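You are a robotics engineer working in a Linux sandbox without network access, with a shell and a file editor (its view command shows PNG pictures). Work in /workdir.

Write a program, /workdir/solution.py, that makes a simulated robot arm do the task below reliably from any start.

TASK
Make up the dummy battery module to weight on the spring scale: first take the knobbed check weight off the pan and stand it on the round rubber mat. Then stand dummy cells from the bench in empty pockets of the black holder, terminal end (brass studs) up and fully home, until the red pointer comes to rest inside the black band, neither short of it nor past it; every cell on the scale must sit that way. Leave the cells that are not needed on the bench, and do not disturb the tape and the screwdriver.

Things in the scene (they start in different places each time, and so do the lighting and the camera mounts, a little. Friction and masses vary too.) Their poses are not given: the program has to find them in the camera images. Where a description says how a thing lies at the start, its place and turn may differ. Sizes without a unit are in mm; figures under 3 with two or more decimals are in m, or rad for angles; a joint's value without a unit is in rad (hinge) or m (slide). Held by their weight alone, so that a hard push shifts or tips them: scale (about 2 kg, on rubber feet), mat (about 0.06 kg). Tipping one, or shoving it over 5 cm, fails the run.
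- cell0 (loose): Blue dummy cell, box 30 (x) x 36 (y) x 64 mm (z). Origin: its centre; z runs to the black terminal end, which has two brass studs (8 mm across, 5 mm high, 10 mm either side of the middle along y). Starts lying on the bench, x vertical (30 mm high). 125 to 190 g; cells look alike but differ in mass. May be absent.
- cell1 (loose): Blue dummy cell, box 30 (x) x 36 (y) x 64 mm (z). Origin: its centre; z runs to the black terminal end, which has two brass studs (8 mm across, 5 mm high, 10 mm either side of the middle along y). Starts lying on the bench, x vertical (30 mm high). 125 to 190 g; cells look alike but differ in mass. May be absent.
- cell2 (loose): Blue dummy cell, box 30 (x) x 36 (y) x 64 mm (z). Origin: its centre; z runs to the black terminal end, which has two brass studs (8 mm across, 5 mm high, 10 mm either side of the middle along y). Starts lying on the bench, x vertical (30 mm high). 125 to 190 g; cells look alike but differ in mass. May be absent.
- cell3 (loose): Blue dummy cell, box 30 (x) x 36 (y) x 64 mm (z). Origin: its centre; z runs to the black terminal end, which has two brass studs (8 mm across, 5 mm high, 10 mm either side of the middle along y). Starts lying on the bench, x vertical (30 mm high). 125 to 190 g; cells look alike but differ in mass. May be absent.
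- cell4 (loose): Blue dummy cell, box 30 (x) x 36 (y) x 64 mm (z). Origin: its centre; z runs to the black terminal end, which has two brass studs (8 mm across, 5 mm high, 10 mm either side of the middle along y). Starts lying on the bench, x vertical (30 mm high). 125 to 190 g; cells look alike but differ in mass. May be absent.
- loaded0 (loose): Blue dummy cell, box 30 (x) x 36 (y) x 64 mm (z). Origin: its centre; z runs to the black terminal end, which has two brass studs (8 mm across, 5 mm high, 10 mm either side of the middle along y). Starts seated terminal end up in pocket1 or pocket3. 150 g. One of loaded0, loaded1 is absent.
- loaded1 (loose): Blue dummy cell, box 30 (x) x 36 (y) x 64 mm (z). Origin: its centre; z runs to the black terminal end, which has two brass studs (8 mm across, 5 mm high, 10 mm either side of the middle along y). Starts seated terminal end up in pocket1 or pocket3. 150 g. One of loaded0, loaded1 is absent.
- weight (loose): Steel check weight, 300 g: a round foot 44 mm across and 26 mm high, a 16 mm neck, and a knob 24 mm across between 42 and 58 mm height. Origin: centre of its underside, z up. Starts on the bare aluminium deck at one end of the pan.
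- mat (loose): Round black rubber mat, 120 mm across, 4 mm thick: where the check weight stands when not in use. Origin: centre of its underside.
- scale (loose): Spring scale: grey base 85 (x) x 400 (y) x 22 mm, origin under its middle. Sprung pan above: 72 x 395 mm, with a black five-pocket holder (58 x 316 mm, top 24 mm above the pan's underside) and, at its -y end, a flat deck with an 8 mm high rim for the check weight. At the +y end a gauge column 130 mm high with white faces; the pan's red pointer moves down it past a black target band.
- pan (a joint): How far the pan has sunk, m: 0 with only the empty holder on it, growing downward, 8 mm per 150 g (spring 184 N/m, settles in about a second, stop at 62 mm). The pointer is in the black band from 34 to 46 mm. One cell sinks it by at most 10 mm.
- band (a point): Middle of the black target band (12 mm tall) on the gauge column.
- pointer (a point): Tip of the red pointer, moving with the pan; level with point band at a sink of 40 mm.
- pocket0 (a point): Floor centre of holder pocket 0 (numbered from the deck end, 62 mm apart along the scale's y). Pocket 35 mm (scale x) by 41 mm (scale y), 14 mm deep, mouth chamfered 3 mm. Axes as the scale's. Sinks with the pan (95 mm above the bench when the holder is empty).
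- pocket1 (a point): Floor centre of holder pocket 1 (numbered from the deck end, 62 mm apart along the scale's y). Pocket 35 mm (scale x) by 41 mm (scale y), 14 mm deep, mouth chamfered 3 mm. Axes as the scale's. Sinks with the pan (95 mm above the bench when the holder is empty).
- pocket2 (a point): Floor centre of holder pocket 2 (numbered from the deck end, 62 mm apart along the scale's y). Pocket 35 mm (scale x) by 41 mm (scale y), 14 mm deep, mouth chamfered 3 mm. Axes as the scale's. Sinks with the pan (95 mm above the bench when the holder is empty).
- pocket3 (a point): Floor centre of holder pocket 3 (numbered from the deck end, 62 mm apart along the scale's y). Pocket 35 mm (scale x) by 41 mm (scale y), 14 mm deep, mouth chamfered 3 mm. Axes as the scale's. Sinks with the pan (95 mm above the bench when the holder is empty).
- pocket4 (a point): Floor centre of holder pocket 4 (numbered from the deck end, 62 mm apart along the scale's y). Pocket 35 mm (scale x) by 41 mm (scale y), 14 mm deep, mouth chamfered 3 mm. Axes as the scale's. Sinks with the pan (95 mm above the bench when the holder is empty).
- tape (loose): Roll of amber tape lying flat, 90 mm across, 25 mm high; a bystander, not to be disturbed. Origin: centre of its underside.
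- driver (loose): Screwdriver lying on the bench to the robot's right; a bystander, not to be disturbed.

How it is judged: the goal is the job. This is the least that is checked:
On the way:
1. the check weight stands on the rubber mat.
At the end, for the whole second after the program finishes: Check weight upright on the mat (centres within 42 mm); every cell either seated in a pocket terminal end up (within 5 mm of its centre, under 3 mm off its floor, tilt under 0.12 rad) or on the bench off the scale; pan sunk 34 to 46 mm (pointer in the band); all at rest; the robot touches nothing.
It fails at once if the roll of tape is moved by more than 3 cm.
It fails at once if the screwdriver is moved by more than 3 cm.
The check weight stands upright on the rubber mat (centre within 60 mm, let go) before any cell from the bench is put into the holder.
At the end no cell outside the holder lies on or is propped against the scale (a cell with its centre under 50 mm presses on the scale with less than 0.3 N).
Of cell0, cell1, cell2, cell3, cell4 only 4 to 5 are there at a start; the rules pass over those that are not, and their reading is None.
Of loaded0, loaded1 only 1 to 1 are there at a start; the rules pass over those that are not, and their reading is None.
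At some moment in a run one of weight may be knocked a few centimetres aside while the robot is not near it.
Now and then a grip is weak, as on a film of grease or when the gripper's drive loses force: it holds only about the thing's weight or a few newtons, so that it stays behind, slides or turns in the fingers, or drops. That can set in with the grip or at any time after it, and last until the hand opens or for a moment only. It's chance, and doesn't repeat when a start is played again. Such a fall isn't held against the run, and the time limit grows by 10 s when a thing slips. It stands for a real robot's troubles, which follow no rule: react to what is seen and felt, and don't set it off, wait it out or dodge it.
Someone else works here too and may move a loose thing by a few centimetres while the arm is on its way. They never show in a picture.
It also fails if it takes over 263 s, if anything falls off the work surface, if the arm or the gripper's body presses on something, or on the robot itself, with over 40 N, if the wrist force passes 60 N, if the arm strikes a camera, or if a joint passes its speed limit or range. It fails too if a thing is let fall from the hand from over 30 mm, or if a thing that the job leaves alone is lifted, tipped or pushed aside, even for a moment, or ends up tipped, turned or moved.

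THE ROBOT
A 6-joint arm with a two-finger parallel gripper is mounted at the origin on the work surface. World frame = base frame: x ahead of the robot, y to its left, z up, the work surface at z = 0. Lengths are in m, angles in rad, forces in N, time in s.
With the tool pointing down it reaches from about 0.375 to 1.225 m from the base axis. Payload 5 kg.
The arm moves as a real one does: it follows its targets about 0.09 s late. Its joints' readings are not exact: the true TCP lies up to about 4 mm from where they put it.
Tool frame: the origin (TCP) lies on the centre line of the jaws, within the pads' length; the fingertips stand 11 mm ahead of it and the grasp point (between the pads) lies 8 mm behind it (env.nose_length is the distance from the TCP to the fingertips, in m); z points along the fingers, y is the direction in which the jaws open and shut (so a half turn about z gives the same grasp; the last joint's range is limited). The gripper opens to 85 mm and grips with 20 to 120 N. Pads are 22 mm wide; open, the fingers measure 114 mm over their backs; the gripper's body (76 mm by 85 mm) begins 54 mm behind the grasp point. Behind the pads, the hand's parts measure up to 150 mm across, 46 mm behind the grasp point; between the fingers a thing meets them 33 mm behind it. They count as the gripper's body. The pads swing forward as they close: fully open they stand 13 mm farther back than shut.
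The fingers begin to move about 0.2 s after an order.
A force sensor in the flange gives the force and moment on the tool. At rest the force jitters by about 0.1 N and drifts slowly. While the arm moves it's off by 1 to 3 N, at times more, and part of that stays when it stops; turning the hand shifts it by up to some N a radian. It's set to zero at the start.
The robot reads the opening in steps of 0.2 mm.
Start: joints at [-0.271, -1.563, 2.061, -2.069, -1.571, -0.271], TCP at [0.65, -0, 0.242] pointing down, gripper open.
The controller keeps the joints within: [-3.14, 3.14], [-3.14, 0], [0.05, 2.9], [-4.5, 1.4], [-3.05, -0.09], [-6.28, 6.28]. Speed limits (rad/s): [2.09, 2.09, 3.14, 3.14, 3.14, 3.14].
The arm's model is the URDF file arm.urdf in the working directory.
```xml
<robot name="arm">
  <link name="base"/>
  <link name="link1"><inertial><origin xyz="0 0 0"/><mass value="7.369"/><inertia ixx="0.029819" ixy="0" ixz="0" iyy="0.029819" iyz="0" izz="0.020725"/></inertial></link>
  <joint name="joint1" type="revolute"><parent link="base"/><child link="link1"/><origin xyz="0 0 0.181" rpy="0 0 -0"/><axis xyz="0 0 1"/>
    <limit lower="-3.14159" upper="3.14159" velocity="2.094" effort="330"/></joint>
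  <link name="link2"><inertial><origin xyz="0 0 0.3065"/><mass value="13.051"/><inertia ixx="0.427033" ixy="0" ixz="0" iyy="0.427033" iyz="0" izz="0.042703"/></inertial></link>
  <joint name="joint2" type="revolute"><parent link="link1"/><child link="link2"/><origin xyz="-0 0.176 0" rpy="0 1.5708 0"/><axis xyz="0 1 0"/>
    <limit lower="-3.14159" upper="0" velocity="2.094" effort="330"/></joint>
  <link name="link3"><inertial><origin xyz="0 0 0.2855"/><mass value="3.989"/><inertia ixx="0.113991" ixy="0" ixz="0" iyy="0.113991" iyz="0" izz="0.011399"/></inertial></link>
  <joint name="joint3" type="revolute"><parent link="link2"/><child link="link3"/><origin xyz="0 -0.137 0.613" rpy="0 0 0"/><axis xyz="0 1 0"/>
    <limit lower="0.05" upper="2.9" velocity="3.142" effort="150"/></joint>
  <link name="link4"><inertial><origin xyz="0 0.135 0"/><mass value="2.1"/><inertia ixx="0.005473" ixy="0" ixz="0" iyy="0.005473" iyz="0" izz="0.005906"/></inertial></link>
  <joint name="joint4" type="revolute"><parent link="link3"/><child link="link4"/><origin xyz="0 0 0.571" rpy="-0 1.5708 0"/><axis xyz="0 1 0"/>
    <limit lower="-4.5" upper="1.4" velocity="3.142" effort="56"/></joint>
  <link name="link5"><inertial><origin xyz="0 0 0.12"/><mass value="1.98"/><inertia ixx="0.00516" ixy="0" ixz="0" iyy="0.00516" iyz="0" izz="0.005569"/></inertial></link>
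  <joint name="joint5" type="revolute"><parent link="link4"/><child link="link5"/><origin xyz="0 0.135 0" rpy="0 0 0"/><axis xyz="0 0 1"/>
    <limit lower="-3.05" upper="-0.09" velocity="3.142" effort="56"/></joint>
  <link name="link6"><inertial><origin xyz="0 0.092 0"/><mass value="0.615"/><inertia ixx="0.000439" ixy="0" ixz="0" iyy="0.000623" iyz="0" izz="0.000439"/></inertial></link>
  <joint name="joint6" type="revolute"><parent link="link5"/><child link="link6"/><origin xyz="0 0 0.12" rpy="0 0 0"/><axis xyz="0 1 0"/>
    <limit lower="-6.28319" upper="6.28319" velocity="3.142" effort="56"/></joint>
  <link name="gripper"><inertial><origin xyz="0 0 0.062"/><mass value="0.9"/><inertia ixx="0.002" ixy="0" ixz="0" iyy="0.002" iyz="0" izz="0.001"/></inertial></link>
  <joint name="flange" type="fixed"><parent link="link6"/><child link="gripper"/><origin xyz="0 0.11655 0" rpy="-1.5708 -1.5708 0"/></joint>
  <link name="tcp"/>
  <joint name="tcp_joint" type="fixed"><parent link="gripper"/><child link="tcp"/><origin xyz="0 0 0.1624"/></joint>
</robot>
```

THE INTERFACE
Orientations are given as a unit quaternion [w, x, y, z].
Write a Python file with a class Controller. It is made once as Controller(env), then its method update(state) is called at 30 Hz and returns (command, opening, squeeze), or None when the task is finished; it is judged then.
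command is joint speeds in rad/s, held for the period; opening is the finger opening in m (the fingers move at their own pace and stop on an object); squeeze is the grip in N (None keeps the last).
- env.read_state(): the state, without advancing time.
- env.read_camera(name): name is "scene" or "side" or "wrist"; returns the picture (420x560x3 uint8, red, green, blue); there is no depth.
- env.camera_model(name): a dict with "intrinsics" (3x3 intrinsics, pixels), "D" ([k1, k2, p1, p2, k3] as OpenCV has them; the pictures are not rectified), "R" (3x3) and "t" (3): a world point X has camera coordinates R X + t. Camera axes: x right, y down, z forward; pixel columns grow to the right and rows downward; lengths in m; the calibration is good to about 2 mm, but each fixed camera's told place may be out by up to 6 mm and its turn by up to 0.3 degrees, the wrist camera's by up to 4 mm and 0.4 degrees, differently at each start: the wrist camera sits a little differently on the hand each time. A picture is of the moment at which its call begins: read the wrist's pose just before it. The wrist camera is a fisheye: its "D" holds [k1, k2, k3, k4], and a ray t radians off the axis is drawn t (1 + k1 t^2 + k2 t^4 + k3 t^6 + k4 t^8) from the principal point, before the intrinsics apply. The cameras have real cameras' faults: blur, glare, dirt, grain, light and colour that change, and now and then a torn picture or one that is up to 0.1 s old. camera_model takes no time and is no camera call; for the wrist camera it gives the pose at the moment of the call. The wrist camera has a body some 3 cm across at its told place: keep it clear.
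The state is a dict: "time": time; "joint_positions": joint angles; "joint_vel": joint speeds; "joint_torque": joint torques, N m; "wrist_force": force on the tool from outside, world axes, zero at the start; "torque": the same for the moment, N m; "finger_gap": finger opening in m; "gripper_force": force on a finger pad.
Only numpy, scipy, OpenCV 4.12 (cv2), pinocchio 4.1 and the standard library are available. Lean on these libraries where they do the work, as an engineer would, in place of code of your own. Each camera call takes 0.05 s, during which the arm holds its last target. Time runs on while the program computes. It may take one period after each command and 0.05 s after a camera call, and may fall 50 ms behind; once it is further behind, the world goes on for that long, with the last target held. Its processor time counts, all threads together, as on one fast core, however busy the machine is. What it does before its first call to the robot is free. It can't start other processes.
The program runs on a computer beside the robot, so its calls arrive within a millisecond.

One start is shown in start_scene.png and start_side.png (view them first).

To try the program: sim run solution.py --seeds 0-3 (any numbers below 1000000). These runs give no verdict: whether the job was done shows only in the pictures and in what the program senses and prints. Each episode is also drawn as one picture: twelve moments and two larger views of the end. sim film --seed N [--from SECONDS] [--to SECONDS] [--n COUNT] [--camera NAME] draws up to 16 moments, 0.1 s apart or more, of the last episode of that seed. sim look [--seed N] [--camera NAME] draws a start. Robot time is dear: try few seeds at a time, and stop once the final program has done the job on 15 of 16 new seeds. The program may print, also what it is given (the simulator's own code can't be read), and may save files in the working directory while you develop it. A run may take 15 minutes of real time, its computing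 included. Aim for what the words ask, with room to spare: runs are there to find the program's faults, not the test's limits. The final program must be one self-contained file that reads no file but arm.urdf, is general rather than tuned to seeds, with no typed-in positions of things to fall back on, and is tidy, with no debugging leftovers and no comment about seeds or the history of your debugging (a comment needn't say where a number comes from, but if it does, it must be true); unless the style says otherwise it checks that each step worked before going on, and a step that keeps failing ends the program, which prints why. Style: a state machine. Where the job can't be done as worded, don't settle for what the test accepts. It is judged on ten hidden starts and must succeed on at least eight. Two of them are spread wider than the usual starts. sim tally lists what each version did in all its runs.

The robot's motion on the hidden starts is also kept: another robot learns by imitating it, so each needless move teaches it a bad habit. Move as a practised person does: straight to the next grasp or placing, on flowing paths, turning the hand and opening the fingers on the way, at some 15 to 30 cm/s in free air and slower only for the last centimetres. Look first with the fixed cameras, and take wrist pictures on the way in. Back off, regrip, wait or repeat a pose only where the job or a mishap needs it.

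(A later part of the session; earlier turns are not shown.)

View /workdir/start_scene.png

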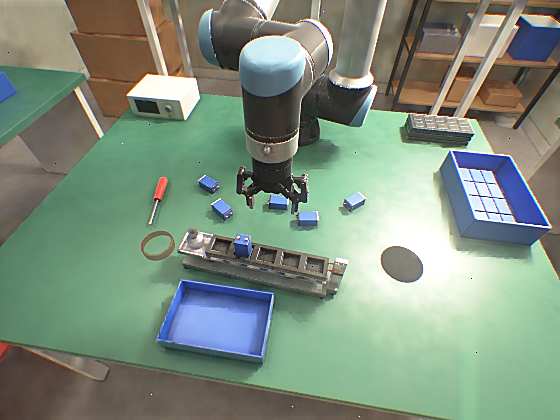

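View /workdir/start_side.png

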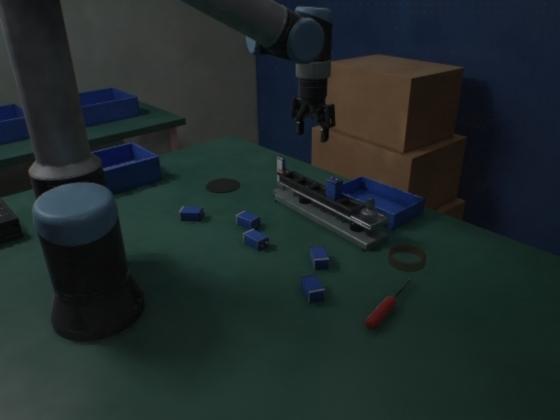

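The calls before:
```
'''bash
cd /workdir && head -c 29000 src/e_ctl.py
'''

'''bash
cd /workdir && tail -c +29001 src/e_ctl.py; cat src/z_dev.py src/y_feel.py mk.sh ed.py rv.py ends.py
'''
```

```text

# -------------------------------------------------------------------------- state machine

SQUEEZE = 60.0
HOVER = 26 * MM             # a cell waits this far over its seat, 12 mm clear of the holder
CELL_SINK = 8.4 * MM        # what an average cell adds
WEIGHT_SINK = 0.3 * SINK_PER_KG
START_SINK = 0.45 * SINK_PER_KG
ENOUGH = BAND_SINK - BAND_HALF + 1.5 * MM    # short of this, one more cell still fits in the band
WELL_ON_MAT = 34 * MM       # the weight's whole foot is on the mat, with a margin
BUMP_FORCE = 9.0
MAX_SETBACKS = 5


class GiveUp(Exception):
    pass


class World:
    """What is known of the things on the bench, and the ways to bring it up to date."""

    def __init__(self, scale):
        self.scale = scale
        self.mat = self.weight = self.held = None
        self.cells, self.seated, self.clutter = [], [], []    # cells: those that lie loose
        self.cell_count = 0
        self.disturbed = False    # after a mishap cells may lie anyhow and anywhere

    def free_pockets(self):
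        return [pocket for pocket in range(5) if pocket not in self.seated]

    def add_sink(self, change):
        self.scale = replace(self.scale, sink=self.scale.sink + change)

    def scale_boxes(self):
        return self.scale.boxes() + [cell_box(self.scale.seat(p)) for p in self.seated]

    def solids(self, but=None):
        things = [t for t in [self.weight, *self.cells] if t and t is not but and t is not self.held]
        return self.scale_boxes() + [b for thing in things for b in thing.boxes()]

    def obstacles(self, but=None):
        studs = [b for p in self.seated for b in stud_boxes(self.scale.seat(p))]
        return self.solids(but) + studs + self.clutter

    def mat_box(self):
        return box(self.mat, (-55, 55), (-55, 55), (0, 4))

    def on_scale(self, thing):
        """Whether a thing lies on the scale or may touch it."""
        points = np.concatenate([outline(b, 0.012) for b in thing.boxes()])
        return gap_to(self.scale_boxes(), points).min() < 5 * MM

    def weight_is_on_mat(self):
        return stands(self.weight.pose) and distance(self.weight.pose, self.mat) < WELL_ON_MAT

    def sight_scale(self, view, extra_sink=0.0, shift=2.5):
        """The scale as a wrist picture has it, the arm's errors included, and the fit's quality."""
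        expected = replace(self.scale, sink=self.scale.sink + extra_sink)
        return fit_scale([view], expected, self.seated, freedom((shift, shift, shift), (0.2, 0.2, 0.5), 2.5))

    def scale_has_moved(self, views):
        near, quality = fit_scale(views, self.scale, self.seated, freedom((2, 2, 1), (0, 0, 0.5), 1))
        far, better = fit_scale(views, self.scale, self.seated, freedom((14, 14, 1), (0, 0, 3), 1))
        return max(quality, better) < 0.4 or (better > quality + 0.04 and distance(near.pose, far.pose) > 6 * MM)

    def find_scale(self, views):
        """Finds the scale and the pan's height afresh; whether that worked."""
        if self.scale_has_moved(views):
            rough, _ = find_scale(views, self.scale.sink)
            scale, quality = fit_scale(views, rough, self.seated, freedom((3, 3, 0), (0, 0, 1), 2))
            if quality < 0.45:
                return False
            self.scale = scale
        fits = [fit_scale(views, replace(self.scale, sink=sink), self.seated, freedom((2, 2, 1), (0, 0, 0.5), 4))
                for sink in np.arange(8, 60, 8) * MM]
        scale, quality = max(fits, key=lambda fit: fit[1])
        self.scale = replace(self.scale, sink=scale.sink)
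        return quality > 0.45

    def blue_pockets(self, views):
        return [p for p in range(5) if (cell_cover(views, self.scale.seat(p), self.scale.boxes()) or 0) > 0]

    def find_seated(self, views):
        """Lists the pockets in which a cell is home."""
        filled, self.seated = self.blue_pockets(views), []
        for pocket in filled:
            solids = self.scale.boxes() + [cell_box(self.scale.seat(p)) for p in filled if p != pocket]
            fit = fit_cell(views, self.scale.seat(pocket), SEATING, solids)
            if fit.quality > 0.5 and self.scale.holds(pocket, fit.pose):
                self.seated.append(pocket)

    def find_cells(self, views):
        """Lists the cells that are not seated: first where they were, then wherever blue is left."""
        solids = self.scale_boxes() + (self.weight.boxes() if self.weight else [])
        known, self.cells = self.cells, []

        def claimed():
            return [cell_box(cell.pose) for cell in self.cells]

        def admit(fit, fallen):
            covers = [cell_cover([view], fit.pose, solids + self.clutter, claimed()) for view in views]
            covers = [cover for cover in covers if cover is not None] or [0]
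            apart = gap_to(claimed() + solids + self.clutter, fit.pose[None, :3, 3])[0] > 8 * MM
            if apart and fit.quality > 0.55 and min(covers) > -0.2 and max(covers) > 0.4:
                self.cells.append(Thing(True, with_terminal(views, fit.pose, solids + claimed()), fallen))

        for cell in known:
            if all(cell_cover([view], cell.pose, solids) is None for view in views):
                self.cells.append(cell)
            elif not cell.fallen:
                fit = fit_cell(views, cell.pose, SLIDING, solids)
                if fit.quality > 0.65:
                    admit(fit, False)
        heights = [0.018] + [HOLDER_TOP * MM - self.scale.sink + 0.016] * self.disturbed
        for height in heights:
            screens = solids + self.clutter + claimed()
            for spot in blue_spots(views, height, screens, 2 if known else 1)[:8] + height * EZ:
                off_scale = height > heights[0] and gap_to(self.scale.boxes(), spot[None])[0] > 0.03
                if off_scale or gap_to(claimed() + self.clutter + [BENCH], spot[None])[0] < 10 * MM:
                    continue
                if self.disturbed:
                    admit(self.search_fallen(views, spot, solids, claimed()), True)
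                else:
                    trials = resting_trials(spot * [1, 1, 0], [FLAT], 0.02, 0.005)
                    admit(search_cell(views, trials, SLIDING, solids, claimed(), 2), False)
        self.cell_count = max(self.cell_count, len(self.cells) + len(self.seated))

    def search_fallen(self, views, centre, solids, claimed):
        """A cell in any attitude; one resting squarely on the bench or the holder is likelier."""
        on_holder = centre[2] > 0.045 and gap_to(self.scale.boxes(), centre[None])[0] < 0.04
        level = centre * [1, 1, 0] + on_holder * (HOLDER_TOP * MM - self.scale.sink) * EZ
        square = search_cell(views, resting_trials(level, CELL_RESTS, 0.025, 0.005), SLIDING, solids, claimed, 2)
        middle = square.pose[:3, 3]
        if gap_to(solids + claimed + self.clutter, middle[None])[0] > 0.04:
            return square
        askew = search_cell(views, askew_trials(middle, 0.016, 0.008), TUMBLING, solids, claimed, 6)
        lowest = outline(cell_box(askew.pose))[:, 2].min()
        return askew if askew.quality > square.quality + 0.06 and lowest > -4 * MM else square

    def search_weight(self, views, spots, reach, lying=False):
        """The weight on the deck or near one of some bench points, or None."""
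        solids, deck, fits = self.solids(self.weight), self.scale.deck(), []
        for spot in spots:
            on_mat = np.linalg.norm(spot[:2] - self.mat[:2, 3]) < MAT_RADIUS
            ground = spot * [1, 1, 0] + on_mat * MAT_TOP * EZ
            if np.linalg.norm(spot[:2] - deck[:2, 3]) < 0.05:
                fits.append(locate_weight(views, deck, 0.021, solids))
            fits.append(locate_weight(views, frame(ground), reach, solids))
            for yaw in np.arange(0, 360, 20) * DEG if lying else ():
                pose = frame(ground + 22 * MM * EZ, turn(EZ, yaw) @ FLAT) @ frame(-20 * MM * EZ)
                fits.append(locate_weight(views, pose, min(reach, 0.018), solids))
        fit = max(fits, key=lambda f: f.quality + 0.05 * stands(f.pose), default=None)
        return Thing(False, fit.pose, not stands(fit.pose)) if fit and fit.quality > 0.55 else None

    def find_weight(self, views):
        """Finds the weight after a fall; whether that worked."""
        last = self.weight.pose[:3, 3]
        found = self.search_weight(views, [last], 0.07)
        if not found:
            spots = busy_spots(views, self.solids(self.weight) + self.clutter)
            spots = spots[np.linalg.norm((spots - last)[:, :2], axis=1) < 0.35]
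            found = self.search_weight(views, spots[:3], 0.02, lying=True)
        self.weight = found or self.weight
        return bool(found)

    def follow(self, view, thing):
        """A thing's pose if it is still about where it was, or None."""
        solids = self.solids(thing)
        if not thing.is_cell:
            fit = locate_weight([view], thing.pose, 0.012, solids)
            return fit.pose if fit.quality > 0.55 else None
        fit = fit_cell([view], thing.pose, freedom((3.5, 3.5, 1.5), (0, 0, 5)), solids)
        if fit.quality > 0.62 and (cell_cover([view], fit.pose, solids) or 0) > -0.3:
            return with_terminal([view], fit.pose, solids)
        return None

    def search(self, view, thing):
        """A thing's pose after a wider search in a wrist picture, or None."""
        centre = thing.pose[:3, 3]
        if not thing.is_cell:
            centre = apply(thing.pose, 20 * MM * EZ)
            found = self.search_weight([view], [centre], 0.06, thing.fallen)
            return found and found.pose
        solids = self.scale_boxes()
        claimed = [cell_box(cell.pose) for cell in self.cells if cell is not thing]
        if thing.fallen:
            fit = self.search_fallen([view], centre, solids, claimed)
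        else:
            trials = resting_trials(centre * [1, 1, 0], [FLAT], 0.06, 0.006)
            fit = search_cell([view], trials, SLIDING, solids, claimed)
        if fit.quality > 0.55 and (cell_cover([view], fit.pose, solids, claimed) or 0) > -0.3:
            return with_terminal([view], fit.pose, solids)
        return None

    def resting_poses(self, held_pose):
        """Where and how the held thing could be put down, best first."""
        if not self.held.is_cell:
            poses = [frame(self.mat[:3, 3] + MAT_TOP * EZ, turn(EZ, a * DEG)) for a in range(0, 360, 15)]
            return sorted(poses, key=lambda T: angle_between(T, held_pose))
        spots = MAP[::4, ::4].reshape(-1, 3) + 0.015 * EZ
        radius = np.linalg.norm(spots, axis=1)
        room = np.minimum(gap_to(self.obstacles() + [self.mat_box()], spots),
                          gap_to(self.scale.boxes(), spots) - 0.03)
        merit = np.minimum(room, 0.08) * 6 - np.linalg.norm(spots - held_pose[:3, 3], axis=1)
        usable = (room > 0.045) & (radius > 0.45) & (radius < np.linalg.norm(self.scale.pose[:3, 3]))
        spots = spots[usable][np.argsort(-merit[usable])][:12:4] * [1, 1, 0]
        rests = [(FLAT, 0), (FLAT @ turn(EZ, np.pi), 0), (UPRIGHT, 0.5),
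                 (ON_SIDE, 5), (ON_SIDE @ turn(EZ, np.pi), 5)]
        options = []
        for (rest, cost), yaw, spot in itertools.product(rests, np.arange(0, 360, 30) * DEG, spots):
            pose = frame(spot + half_height(rest) * EZ, turn(EZ, yaw) @ rest)
            along = pose[:3, 1 if rest is UPRIGHT else 2] @ self.scale.pose[:3, 1]
            options.append((cost + 3 * (1 - abs(along)) + 0.3 * angle_between(pose, held_pose), pose))
        return [pose for _, pose in sorted(options, key=lambda option: option[0])]


class Controller:
    """Each state is a generator that yields once a period and returns the next state.

    first_look -> choose -> reach -> grip -> carry -> seat -> weigh -> choose ... -> inspect
                                          `-> put_down -> choose
    A thing lost from the hand interrupts any state with recover, a bump with back_off; these and
    every failed check lead, by stand_back if a better view is needed, to survey and choose.
    """

    def __init__(self, env):
        self.env = env
        self.state = env.read_state()
        self.arm = Arm(self.state["joint_positions"])
        wrist = env.camera_model("wrist")
        eye = -np.array(wrist["R"]).T @ np.array(wrist["t"])
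        self.planner = Planner(self.arm, apply(np.linalg.inv(self.arm.path.goal), eye))
        self.opening = 0.085
        self.camera_offset = {}
        self.world = self.target = self.grasp = self.pocket = None
        self.in_hand = None         # the held thing's pose in the tool's frame
        self.in_hand_spread = 0.0   # how well that is known, mm
        self.slipped = False        # the pads' force has sagged since it was measured
        self.recent = deque(maxlen=10)
        self.watch_from = np.inf    # from this time on the hand should touch nothing
        self.setbacks = Counter()
        self.activity = self.first_look()

    def update(self, state):
        self.state = state
        self.recent.append((np.array(state["wrist_force"]), self.arm.path.pose()))
        if self.world and self.world.held:
            self.slipped |= state["gripper_force"] < 0.7 * SQUEEZE
            if state["finger_gap"] < 0.5 * self.grasp.width:
                self.enter(self.recover)
        if state["time"] > self.watch_from and self.is_bumped():
            self.enter(self.back_off)
        try:
            while True:
                try:
                    next(self.activity)
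                    return self.arm.command(), self.opening, SQUEEZE
                except StopIteration as finished:
                    if finished.value is None:
                        return None
                    self.enter(finished.value)
        except GiveUp as reason:
            print(f"Stopped: {reason}.")
            return None

    def enter(self, state):
        self.activity = state()

    def setback(self, what):
        print(f"{self.state['time']:.1f} s: {what}")
        self.setbacks[what] += 1
        if self.setbacks[what] > MAX_SETBACKS:
            raise GiveUp(f"{what}, {self.setbacks[what]} times")

    # ---- sensing

    def force(self):
        return self.recent[-1][0]

    def is_bumped(self):
        forces = np.array([force for force, _ in self.recent])
        return len(forces) > 7 and (np.linalg.norm(forces[-2:] - forces[-8:-4].mean(0), axis=1) > BUMP_FORCE).all()

    def look(self, name="wrist"):
        state = self.env.read_state()
        model = self.env.camera_model(name)
        picture = self.env.read_camera(name)
        joints = np.array(state["joint_positions"])
        tool = self.arm.tool(joints)
        view = View(name, model, picture, tool, hand_boxes(tool, state["finger_gap"]) + self.arm.links(joints))
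        view.correct(self.camera_offset.get(name, 0))
        return view

    def look_around(self):
        return [self.look(name) for name in ("wrist", "scene", "side")]

    def with_load(self, view):
        """The view, knowing that the held thing hides part of it."""
        view.robot += self.world.held.boxes(view.tool @ self.in_hand)
        return view

    def measure_held(self, view):
        """Measures how the cell sits between the fingers; whether that worked.  It is taken to
        sit as before unless the pads have sagged or the picture says plainly otherwise."""
        axes, pose = view.tool[:3, :3], view.tool @ self.in_hand
        sliding = freedom((3, 1, 3), (0.5, 4, 0.5), axes=axes)
        firm = fit_cell([view], pose, freedom([self.in_hand_spread] * 3, (0.4, 0.4, 0.4), axes=axes))
        loose = fit_cell([view], pose, sliding)
        fit = loose if self.slipped or loose.quality > firm.quality + 0.08 else firm
        if fit.quality < 0.65 or (cell_cover([view], fit.pose) or 0) < 0.3:
            rotations = [turn(axes[:, 1], a * DEG) @ pose[:3, :3] for a in range(-90, 90, 8)]
            positions = apply(view.tool, grid(span(0.036, 0.004), [0.0], span(0.032, 0.004) + 0.008))
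            fit = max(fit, search_cell([view], [(rotations, positions)], sliding, [], keep=6),
                      key=lambda f: f.quality)
        if fit.quality < 0.55:
            return False
        self.in_hand = np.linalg.inv(view.tool) @ with_terminal([view], fit.pose)
        self.in_hand_spread, self.slipped = 0.4 if fit is firm else 1.0, False
        return True

    def read_gauge(self):
        """Reads the pointer against the band until it has come to rest; the pan's height above
        the base serves as a check, and in its stead where the column is hidden."""
        yield from self.settle()
        readings = []
        for _ in range(12):
            view = self.look()
            seen, quality = self.world.sight_scale(view)
            if quality > 0.5:
                sink = read_pointer(view, seen, [cell_box(seen.seat(p)) for p in self.world.seated])
                agrees = sink is not None and abs(sink - seen.sink) < 3 * MM
                readings.append((2 * sink + seen.sink) / 3 if agrees else seen.sink)
                self.world.scale = replace(self.world.scale, sink=np.median(readings[-3:]))
            if len(readings) > 2 and np.ptp(readings[-3:]) < 0.8 * MM:
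                return
            yield

    # ---- moving

    def wait(self, seconds):
        end = self.state["time"] + seconds
        while self.state["time"] < end:
            yield

    def until_left(self, seconds):
        while self.arm.path.remaining > seconds:
            yield

    def settle(self):
        yield from self.until_left(0)
        yield from self.wait(ARM_LAG)

    def travel(self, goal, entries=()):
        """Sets off for a goal on a clear route; whether there is one."""
        held = self.world.held.boxes(self.in_hand) if self.world.held else ()
        points = self.planner.load(self.state["finger_gap"] if held else self.opening, held)
        entries = [*entries, 0 * EZ, 0.04 * EZ, 0.1 * EZ]
        path = self.planner.route(goal, points, self.world.obstacles(), entries)
        if path:
            self.arm.path, self.watch_from = path, self.state["time"] + 0.6
        return bool(path)

    def stop_dead(self):
        self.arm.stop_at(self.arm.tool(np.array(self.state["joint_positions"])))

    def guarded(self, limit, left=0.0):
        """Follows the path, but stops dead if the force changes by a limit; whether it did."""
        before, self.watch_from = self.force(), np.inf
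        while self.arm.path.remaining > left:
            yield
            if np.linalg.norm(self.force() - before) > limit:
                self.stop_dead()
                return True
        return False

    def release(self, opening):
        self.world.held, self.opening = None, opening
        end = self.state["time"] + 1.0
        while self.state["finger_gap"] < opening - 2 * MM and self.state["time"] < end:
            yield

    def withdraw(self):
        self.arm.path.add(backed_off(self.arm.path.goal, STANDOFF), 0.8)

    def rise(self, height):
        self.arm.path.add(shifted(self.arm.path.goal, height * EZ), 0.75)

    def seating_pose(self, scale):
        """The tool's pose with the held cell home in the chosen pocket, or None if the cell sits
        in the fingers in a way that does not allow it."""
        tool = np.linalg.inv(self.in_hand)
        if abs(tool[1, 1]) < 0.95 or tool[2, 3] < 3 * MM:
            return None
        tools = [scale.seat(self.pocket) @ frame(rotation=turn(EZ, a)) @ tool for a in (0, np.pi)]
        tools.sort(key=lambda T: angle_between(T, self.arm.path.goal) + 2 * unit(T[:2, 3]) @ T[:2, 0])
        points, offset = self.planner.load(self.grasp.width), (self.world.scale.pan - scale.pan)[:3, 3]
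        return next((T for T in tools if lean(T) < MAX_LEAN + 3 * DEG and self.planner.room_at(
            [shifted(T, offset + z * EZ) for z in (HOVER, 0)], points, self.world.obstacles()) > 2 * MM), None)

    # ---- states

    def first_look(self):
        """Finds everything, and corrects the cameras' told places on the fingers and the scale."""
        self.camera_offset = {}
        views = wrist, *fixed = self.look_around()
        offset, quality = fit_mount(wrist, self.state["finger_gap"])
        self.camera_offset["wrist"] = offset * (quality > 0.6)
        wrist.correct(self.camera_offset["wrist"])
        world = self.world = World(find_scale(views, START_SINK)[0])
        world.seated = world.blue_pockets(views)
        world.scale, quality = fit_scale([wrist], world.scale, world.seated, freedom((3, 3, 1), (0, 0, 0.6)))
        for name, view in zip(("scene", "side"), fixed):
            seen, agreement = fit_scale([view], world.scale, world.seated, freedom((5, 5, 4)))
            quality = min(quality, agreement + 0.15)
            self.camera_offset[name] = view.R @ (world.scale.pose - seen.pose)[:3, 3]
            view.correct(self.camera_offset[name])
        mat = fit_mat(views, find_mat(views), 6)
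        world.mat = mat.pose
        weight = locate_weight(views, world.scale.deck(), 0.021, world.scale_boxes())
        if min(quality, mat.quality, weight.quality + 0.1) < 0.5 or len(world.seated) != 1:
            self.setback("the scale, the weight or the mat was not found")
            yield from self.wait(0.2)
            return self.first_look
        world.weight = Thing(False, weight.pose)
        world.find_cells(views)
        world.clutter = find_clutter(views, world.solids() + [world.mat_box()])
        return self.choose

    def choose(self):
        """Decides what to fetch next, and how."""
        world = self.world
        free, sink = world.free_pockets(), world.scale.sink
        strays = [cell for cell in world.cells if world.on_scale(cell)]
        if not world.weight_is_on_mat():
            wanted = [world.weight]
        elif strays:
            wanted = strays
        elif sink > BAND_SINK + BAND_HALF - 0.3 * MM:
            self.setback("the pointer is past the band")
            wanted = [Thing(True, world.scale.seat(world.seated.pop()))]
            world.cells += wanted
        elif sink < ENOUGH and free and world.cells:
            wanted = world.cells
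        elif sink < BAND_SINK - BAND_HALF:
            self.setback("the pointer is short of the band and no cell or pocket is left")
            world.disturbed = True
            return self.stand_back
        else:
            return self.inspect
        hand = self.arm.path.goal
        seat = world.scale.seat(free[0]) if free else hand

        def detour(thing):
            return 4 * (distance(hand, thing.pose) + distance(thing.pose, seat)) + thing.fallen

        plans = []
        for thing in sorted(wanted, key=detour):
            if plans and detour(thing) + 0.5 > min(plans)[0]:
                break
            yield
            grasp = self.planner.grasp(thing, world.obstacles(thing), hand)
            if grasp:
                plans.append((detour(thing) + grasp.cost, len(plans), thing, grasp))
        if not plans:
            self.setback("there is no room for a grasp")
            return self.stand_back
        _, _, self.target, self.grasp = min(plans)
        return self.reach

    def reach(self):
        """Brings the open fingers around the target, aiming by a wrist picture on the way in."""
        world, thing, grasp = self.world, self.target, self.grasp
        aim = thing.pose @ grasp.tool
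        if not self.travel(backed_off(aim, STANDOFF)):
            self.setback("there is no clear way to a grasp")
            return self.stand_back
        yield from self.until_left(max(self.arm.path.remaining - 0.6, 0.9))
        self.opening = grasp.opening
        pose = None
        if not thing.fallen:
            yield from self.until_left(0.3)
            self.arm.path.add(aim, 1.15, overlap=0.3)
            yield from self.until_left(0.88)
            pose = world.follow(self.look(), thing)
            if pose is None:
                yield from self.arm.brake()
        flowing = pose is not None
        if not flowing:
            yield from self.settle()
            pose = world.search(self.look(), thing)
        if pose is None:
            self.setback("a thing was not where it had been seen")
            world.disturbed = thing.fallen = True
            return self.stand_back
        thing.pose = pose
        if not thing.is_cell and world.weight_is_on_mat():
            yield from self.arm.brake()
            return self.choose
        tool = min((pose @ frame(rotation=turn(EZ, a)) @ grasp.tool for a in (0, np.pi)),
                   key=lambda T: angle_between(T, aim))
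        if distance(tool, aim) > 9 * MM or angle_between(tool, aim) > 12 * DEG:
            yield from self.arm.brake()
            self.setback("a thing had moved")
            return self.choose
        self.in_hand = np.linalg.inv(tool) @ pose
        self.arm.path.add(tool, 0.5 if flowing else 1.0, overlap=np.inf)
        if (yield from self.guarded(10, left=0.15)):
            self.setback("the fingers met something on the way in")
            world.disturbed = thing.fallen = True
            self.withdraw()
            return self.survey
        return self.grip

    def grip(self):
        """Closes the fingers, checks the width and starts the lift."""
        world, thing = self.world, self.target
        self.opening = 0.0
        yield from self.until_left(0)
        end = self.state["time"] + 1.5
        while self.state["time"] < end and (self.state["gripper_force"] < 0.7 * SQUEEZE
                                            and self.state["finger_gap"] > 0.5 * self.grasp.width):
            yield
        yield from self.wait(0.06)
        if abs(self.state["finger_gap"] - self.grasp.width + MM) > 3 * MM:
            self.setback("the fingers did not close on the thing")
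            world.disturbed = thing.fallen = True
            yield from self.release(max(self.grasp.opening, self.state["finger_gap"] + 8 * MM))
            self.withdraw()
            return self.survey
        if thing.is_cell:
            world.cells.remove(thing)
        world.held, self.in_hand_spread, self.slipped = thing, 2.0, thing.fallen
        on_pan = world.on_scale(thing) and thing.pose[2, 3] > 0.04
        if on_pan:
            world.add_sink(-CELL_SINK if thing.is_cell else -WEIGHT_SINK)
        self.rise(0.05 if on_pan else 0.04)
        return self.carry if thing.is_cell else self.put_down

    def carry(self):
        """Turns the cell upright on the way to a pocket.  The holder is filled from the deck end,
        which keeps the gauge in sight."""
        world = self.world
        free = world.free_pockets()
        if not free or world.scale.sink >= ENOUGH or not world.weight_is_on_mat():
            return self.put_down
        self.pocket = free[0]
        goal = self.seating_pose(world.scale)
        if goal is None:
            return self.put_down
        inward = world.scale.pose[:3, 0] * -np.sign(world.scale.pose[:3, 0] @ goal[:3, 3])
        if not self.travel(shifted(goal, HOVER * EZ), [0.03 * inward + 0.01 * EZ, 0.07 * inward + 0.02 * EZ]):
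            self.setback("there is no clear way to the pocket")
            return self.put_down
        yield from self.until_left(1.15)
        before = self.in_hand
        self.measure_held(self.look())
        if distance(before, self.in_hand) > 7 * MM or angle_between(before, self.in_hand) > 10 * DEG:
            self.setback("the cell shifted in the fingers")
            yield from self.arm.brake()
            return self.carry
        yield from self.until_left(0.8)
        if world.scale_has_moved([self.with_load(self.look("scene"))]):
            yield from self.arm.brake()
            self.setback("the scale had moved")
            world.find_scale([self.with_load(view) for view in self.look_around()])
            return self.carry
        return self.seat

    def seat(self):
        """Lines the cell up with its pocket, both seen in one picture, and presses it home."""
        world = self.world
        yield from self.settle()
        goals = []
        for _ in range(6):
            view = self.look()
            measured = self.measure_held(view)
            seen, quality = world.sight_scale(self.with_load(view))
            if measured and quality > 0.5:
                goals.append(self.seating_pose(seen))
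                if goals[-1] is None:
                    self.rise(0.02)
                    yield from self.until_left(0.2)
                    return self.put_down
                if len(goals) > 1 and distance(*goals[-2:]) < 1.2 * MM:
                    break
            yield
        else:
            self.setback("the cell and its pocket were not seen clearly")
            self.rise(0.02)
            yield from self.settle()
            world.find_scale([self.with_load(view) for view in self.look_around()])
            return self.carry
        world.scale = replace(world.scale, sink=seen.sink)
        goal = shi
```

```text
fted(goals[-1], (goals[-2] - goals[-1])[:3, 3] / 2)
        hover = shifted(goal, HOVER * EZ)
        if distance(hover, view.tool) > 9 * MM or angle_between(hover, view.tool) > 8 * DEG:
            self.setback("the cell was not over its pocket")
            self.rise(max(hover[2, 3] - view.tool[2, 3], 0) + 5 * MM)
            return self.seat if self.travel(hover) else self.put_down
        self.arm.path.add(hover, 0.4)
        self.arm.path.add(shifted(goal, -CELL_SINK * EZ), 1.0, overlap=0.32)
        jammed = yield from self.guarded(9)
        if not jammed:
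            # A cell caught on the rim has pushed the pan down by the pocket's depth too.
            view = self.with_load(self.look())
            sights = [world.sight_scale(view, CELL_SINK + extra) for extra in (0, 7 * MM, 14 * MM)]
            jammed = max(sights, key=lambda sight: sight[1])[0].sink > seen.sink + CELL_SINK + 5 * MM
        if jammed:
            self.setback("the cell did not go into its pocket")
            self.slipped = True
            self.arm.path.add(shifted(hover, 5 * MM * EZ), 0.8)
            return self.seat
        yield from self.release(self.grasp.width + 8 * MM)
        return self.weigh

    def weigh(self):
        """Backs away, checking that the cell stayed home and that the pan took its weight."""
        world = self.world
        self.withdraw()
        yield from self.until_left(0.58)
        others = list(world.seated)
        world.seated.append(self.pocket)
        world.add_sink(CELL_SINK)
        view = self.look()
        seen, quality = world.sight_scale(view, shift=3.5)
        fit = fit_cell([view], seen.seat(self.pocket), SEATING,
                       seen.boxes() + [cell_box(seen.seat(p)) for p in others])
        if (quality < 0.48 or fit.quality < 0.55 or not seen.holds(self.pocket, fit.pose)
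                or abs(seen.sink - world.scale.sink) > 5 * MM):
            self.setback("a cell was not seen to stay home")
            world.disturbed = True
            return self.survey
        world.scale = replace(world.scale, sink=seen.sink)
        if seen.sink > ENOUGH - 2.5 * MM:
            yield from self.read_gauge()
        return self.choose

    def put_down(self):
        """Stands the weight on the mat, or lays a cell on the bench to be gripped afresh."""
        world, thing = self.world, self.world.held
        points, near = self.planner.load(self.grasp.opening), 5 * MM * EZ
        for pose in world.resting_poses(self.arm.path.goal @ self.in_hand):
            goal = pose @ np.linalg.inv(self.in_hand)
            if (lean(goal) < MAX_LEAN
                    and self.planner.room_at([goal, backed_off(goal, STANDOFF)], points, world.obstacles()) > 3 * MM
                    and self.travel(shifted(goal, 0.04 * EZ))):
                break
        else:
            raise GiveUp("there is no room to put down what the hand holds")
        yield from self.until_left(0.3)
        slid = self.slipped * 0.02 * EZ
        self.arm.path.add(shifted(goal, near + slid), 0.85, overlap=0.3)
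        if not thing.is_cell:
            yield from self.until_left(0.6)
            mat = fit_mat([self.with_load(self.look())], world.mat, 10)
            if mat.quality < 0.6:
                yield from self.arm.brake()
                self.setback("the mat was not where it had been seen")
                views = self.look_around()
                world.mat = fit_mat(views, find_mat(views), 6).pose
                return self.put_down
            moved, world.mat = (mat.pose - world.mat)[:3, 3], mat.pose
            goal = shifted(goal, moved)
            self.arm.path.add(shifted(goal, near + slid), 0.5 + 8 * np.linalg.norm(moved), overlap=np.inf)
        if not (yield from self.guarded(5, left=0.3)):
            self.arm.path.add(shifted(goal, -near), 1.2 + 60 * slid[2], overlap=0.3)
            yield from self.guarded(3.5)
        self.arm.path.add(shifted(self.arm.path.goal, 0.3 * MM * EZ), 0.1)
        place = (self.arm.path.goal @ self.in_hand)[:3, 3] * [1, 1, 0] + pose[2, 3] * EZ
        thing.pose, thing.fallen = frame(place, pose[:3, :3]), False
        world.held, self.opening = None, self.grasp.opening
        yield from self.until_left(0)
        if thing.is_cell:
            self.setback("a cell had to be put down on the bench")
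            world.cells.append(thing)
        elif len(world.seated) == 1:
            world.find_cells(self.look_around())    # the arm now hides none of them
        yield from self.release(self.opening)
        self.withdraw()
        yield from self.until_left(0.62)
        if world.follow(self.look(), thing) is None:
            self.setback("a thing did not stay as it was put down")
            world.disturbed = thing.fallen = True
            return self.survey
        return self.choose

    def inspect(self):
        """The last check, with the hand clear: the weight may have been knocked meanwhile."""
        world = self.world
        yield from self.settle()
        views = self.look_around()
        seen, _ = fit_scale(views, world.scale, world.seated, freedom((2, 2, 1), (0, 0, 0.5), 5))
        if abs(seen.sink - world.scale.sink) > 4 * MM or not set(world.seated) <= set(world.blue_pockets(views)):
            self.setback("the holder is not as it was left")
            world.disturbed = True
            return self.stand_back
        mat = fit_mat(views, world.mat, 10, world.solids())
        if mat.quality > 0.5:
            world.mat = mat.pose
        weight = world.search_weight(views, [world.mat[:3, 3]], 0.08)
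        if weight is None:
            self.setback("the weight was not seen on the mat")
            world.weight.fallen = True
            return self.stand_back
        world.weight = weight
        if not world.weight_is_on_mat():
            self.setback("the weight had been knocked aside")
            return self.choose
        print(f"Done: {len(world.seated)} cells seated, pointer at {world.scale.sink / MM:.1f} mm.")
        return None

    def recover(self):
        """The fingers have closed on nothing: stops, and lifts the hand off the thing."""
        thing, self.world.held, self.watch_from = self.world.held, None, np.inf
        thing.pose = self.arm.path.pose() @ self.in_hand
        self.world.disturbed = thing.fallen = True
        self.setback("a thing slipped from the fingers")
        yield from self.arm.brake()
        self.rise(0.04)
        yield from self.until_left(0.3)
        self.opening = self.grasp.opening
        return self.survey

    def back_off(self):
        """Something was touched in what should be free air: retraces the last of the path."""
        self.watch_from, self.world.disturbed = np.inf, True
        self.stop_dead()
        self.arm.path.add(self.recent[0][1], 0.6)
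        self.setback("the hand bumped into something")
        self.rise(0.04)
        yield from self.settle()
        if not self.world.held:
            return self.survey
        self.world.find_scale([self.with_load(view) for view in self.look_around()])
        if not self.world.held.is_cell:
            return self.put_down
        self.slipped = True
        self.measure_held(self.look())
        return self.carry

    def stand_back(self):
        """Lifts the hand to look down on the scale, from another side each time."""
        here, scale = self.arm.path.goal, self.world.scale.pose
        self.arm.path.add(frame(np.r_[here[:2, 3], max(here[2, 3], 0.2)], here[:3, :3]))
        side = 0.12 * (-1) ** self.setbacks.total()
        place = scale[:3, 3] - 0.03 * unit(scale[:3, 3]) + side * scale[:3, 1] + 0.26 * EZ
        self.travel(tool_over(place, unit(here[:3, 0] * [1, 1, 0]), 0))
        yield from self.until_left(0)
        return self.survey

    def survey(self):
        """Finds everything again after a mishap, once it has come to rest."""
        world = self.world
        yield from self.until_left(0)
        yield from self.wait(0.3)
        views = self.look_around()
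        if not world.find_scale(views):
            self.setback("the scale was not found")
            return self.stand_back
        world.find_seated(views)
        world.find_cells(views)
        if world.weight.fallen and not world.find_weight(views):
            self.setback("the weight was not found")
            return self.stand_back
        count = len(world.cells) + len(world.seated)
        if count < world.cell_count and self.setbacks["a cell is missing"] < 2:
            self.setback("a cell is missing")
            return self.stand_back
        world.cell_count = count
        if world.scale.sink > ENOUGH - 2.5 * MM:
            yield from self.read_gauge()
        return self.choose

import pickle, os, time, traceback
np.set_printoptions(precision=3, suppress=True, linewidth=200)
_C=Controller; _LOG=dict(views=[],ticks=[],fits=[],text=[]); _T=[0]
_print=print
def log(*a): _LOG['text'].append('%6.2f '%_T[0]+' '.join(str(x) for x in a))
def print(*a): log('##',*a); _print(*a)
_V=View.__init__
def _vi(s,name,model,picture,tool,robot):
    _V(s,name,model,picture,tool,robot); s.id=len(_LOG['views']); _LOG['views'].append(dict(name=name,model=model,pic=picture,tool=tool,robot=[tuple(b) for b in robot],time=_T[0]))
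View.__init__=_vi
_co=View.correct
def _cor(s,o): _co(s,o); _LOG['views'][s.id]['t']=s.t
View.correct=_cor
_fe=fit_edges
def fit_edges(views,model,pose,ways,sink=0.0):
    import sys
    f=_fe(views,model,pose,ways,sink); fr=sys._getframe(1); who=[]
    while fr and len(who)<3:
        if fr.f_code.co_name[0]!='<': who.append(fr.f_code.co_name)
        fr=fr.f_back
    _LOG['fits'].append(dict(views=[v.id for v in views],who=who,pose=f.pose,sink=f.sink,q=f.quality,p0=pose))
    if who[1] not in('search_cell','find_scale'): log('   fit#%d'%(len(_LOG['fits'])-1),'/'.join(who[:2]),[v.id for v in views],'q=%.2f'%f.quality,(f.pose[:3,3]*1e3).round(1),'d',((f.pose-pose)[:3,3]*1e3).round(1),'%.1fdeg'%(angle_between(f.pose,pose)/DEG),'sink %.1f'%(f.sink*1e3) if sink else '')
    return f
_rp=read_pointer
def read_pointer(v,s,b):
    r=_rp(v,s,b); log('   pointer',r and round(r*1e3,2),'fit %.2f'%(s.sink*1e3)); return r
_h=Scale.holds
def _hh(s,p,pose):
    e=np.linalg.inv(s.seat(p))@pose; log('   home',p,(e[:3,3]*1e3).round(1),'tilt %.1f'%(np.arccos(min(1,e[2,2]))/DEG)); return _h(s,p,pose)
Scale.holds=_hh
class Controller(_C):
    def enter(s,st):
        log('>',st.__name__, 'seated',s.world.seated,'cells',[(tuple((c.pose[:3,3]*1e3).round().astype(int).tolist()),int(c.fallen)) for c in s.world.cells] if st.__name__=='choose' else '', 'grasp %.2f lean %.0f open %.0f'%(s.grasp.cost,lean(s.target.pose@s.grasp.tool)/DEG,s.grasp.opening*1e3) if st.__name__=='reach' else '')
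        s.name=st.__name__; super().enter(st)
    def update(s,st):
        _T[0]=st['time']; t=time.process_time()
        try: r=super().update(st)
        except Exception: print(traceback.format_exc()); r=None
        _LOG['ticks'].append(dict(st,cpu=time.process_time()-t,name=getattr(s,'name',''),cmd=s.arm.path.pose(),tool=s.arm.tool(np.array(st['joint_positions']))))
        if r is None or st['time']>150:
            if s.arm.path.remaining==0: s.look_around()
            e=s.env.camera_model('scene'); key='%05d'%(abs(e['t'][0]*1e7)%1e5); _print('log',key)
            _LOG['off']=s.camera_offset
            for d in _LOG['views']: d['pic']=cv2.imencode('.jpg',d['pic'],[1,98,cv2.IMWRITE_JPEG_SAMPLING_FACTOR,cv2.IMWRITE_JPEG_SAMPLING_FACTOR_444])[1]
            pickle.dump(_LOG,open('data/run_%s.pkl'%key,'wb')); open('data/run_%s.txt'%key,'w').write('\n'.join(_LOG['text'])+'\n'); return None
        return r
_D=Controller
class Controller(_D):
    def release(s,opening):
        if s.name=='seat':
            home=s.arm.path.goal; ax=s.world.scale.pose[:3,:3]; out=[]
            for d in (ax[:,0],-ax[:,0],ax[:,1],-ax[:,1]):
                yield from s.wait(.25); F0=np.mean([f for f,_ in list(s.recent)[-4:]],0); k=0
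                while k<60:
                    k+=1; s.arm.stop_at(shifted(home,d*k*.12*MM)); yield
                    if -(s.force()-F0)@d>2.5: break
                out.append(((s.arm.tool(np.array(s.state['joint_positions']))-home)[:3,3]@d)*1e3)
                s.arm.path.add(home,.3); yield from s.until_left(0)
            print('walls pocket',s.pocket,np.round(out,1),'centre x %.2f y %.2f'%((out[0]-out[1])/2,(out[2]-out[3])/2),'lean %.0f'%(lean(home)/DEG))
        yield from super().release(opening)
cat src/a_geom.py src/b_vision.py src/c_cells.py src/d_arm.py src/e_ctl.py > solution.py; cat solution.py src/z_dev.py > dev.py
def sub(s,a,b):
    assert s.count(a)==1,(a,s.count(a)); return s.replace(a,b)
def between(s,a,b,new):
    i=s.index(a); j=s.index(b,i) if b else len(s); return s[:i]+new+s[j:]
class F:
    def __init__(s,n): s.n='src/%s.py'%n; s.s=open(s.n).read()
    def sub(s,a,b): s.s=sub(s.s,a,b); return s
    def between(s,a,b,n): s.s=between(s.s,a,b,n); return s
    def save(s): open(s.n,'w').write(s.s)
import pickle,sys,time,glob
exec(open('solution.py').read())
np.set_printoptions(precision=2,suppress=True,linewidth=200)
src=open('tv.py').read(); exec(src[src.index('def draw'):src.index("if __name__")])
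def sedges(v,s,seated=()):
    g=apply(s.pose,SCALE_EDGES.segments*[-np.sign(v.eye_in(s.pose)[0]),1,1]-s.sink*SCALE_EDGES.riding[:,None,None]*EZ); return g[v.shows(g.mean(1),s.boxes())]
def load(k):
    L=pickle.load(open('data/run_%s.pkl'%k,'rb'))
    for d in L['views']:
        if d['pic'].ndim<3: d['pic']=cv2.imdecode(d['pic'],1)
    return L
def view(L,i):
    d=L['views'][i]; v=View(d['name'],d['model'],d['pic'],d['tool'],[Box(*b) for b in d['robot']]); v.t=d.get('t',v.t); return v
def show(L,n,size=(900,500),vi=0,pad=25):
    f=L['fits'][n]; v=view(L,f['views'][vi]); w=f['who'][0]; T=f['pose']
    if w=='fit_scale': g=sedges(v,Scale(T,f['sink']))
    elif w=='fit_cell': g=visible(v,apply(T,cell_edges(v.eye_in(T))),[cell_box(T)])[0]
    elif w=='fit_mat': g=apply(T,MAT_EDGES)
    else: g=weight_model([])(v,T,0).segments
    im=draw(v,g,size=size,pad=pad); cv2.putText(im,'%d q%.2f'%(n,f['q']),(5,20),0,.7,(0,0,255),2); return im
if __name__=='__main__':
    L=load(sys.argv[1]); I=[]
    for a in sys.argv[2:]:
        if a[0]=='v': I.append(cv2.copyMakeBorder(cv2.resize(L['views'][int(a[1:])]['pic'][...,::-1],(667,500)),0,0,0,233,0))
        else: I.append(show(L,int(a.split('.')[0]),vi=int((a+'.0').split('.')[1])))
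    sheet(I,2)
import sys,cv2,numpy as np
I=[]
for f in sys.argv[1:]:
    im=cv2.imread(f); a=im[675:]; cv2.putText(a,f[-12:],(250,25),0,.7,(0,255,255),2); I.append(cv2.resize(a,None,fx=.8,fy=.8,interpolation=cv2.INTER_AREA))
I+=[I[0]*0]*(len(I)%2); cv2.imwrite('e.png',np.vstack([np.hstack(I[i:i+2]) for i in range(0,len(I),2)]))
```

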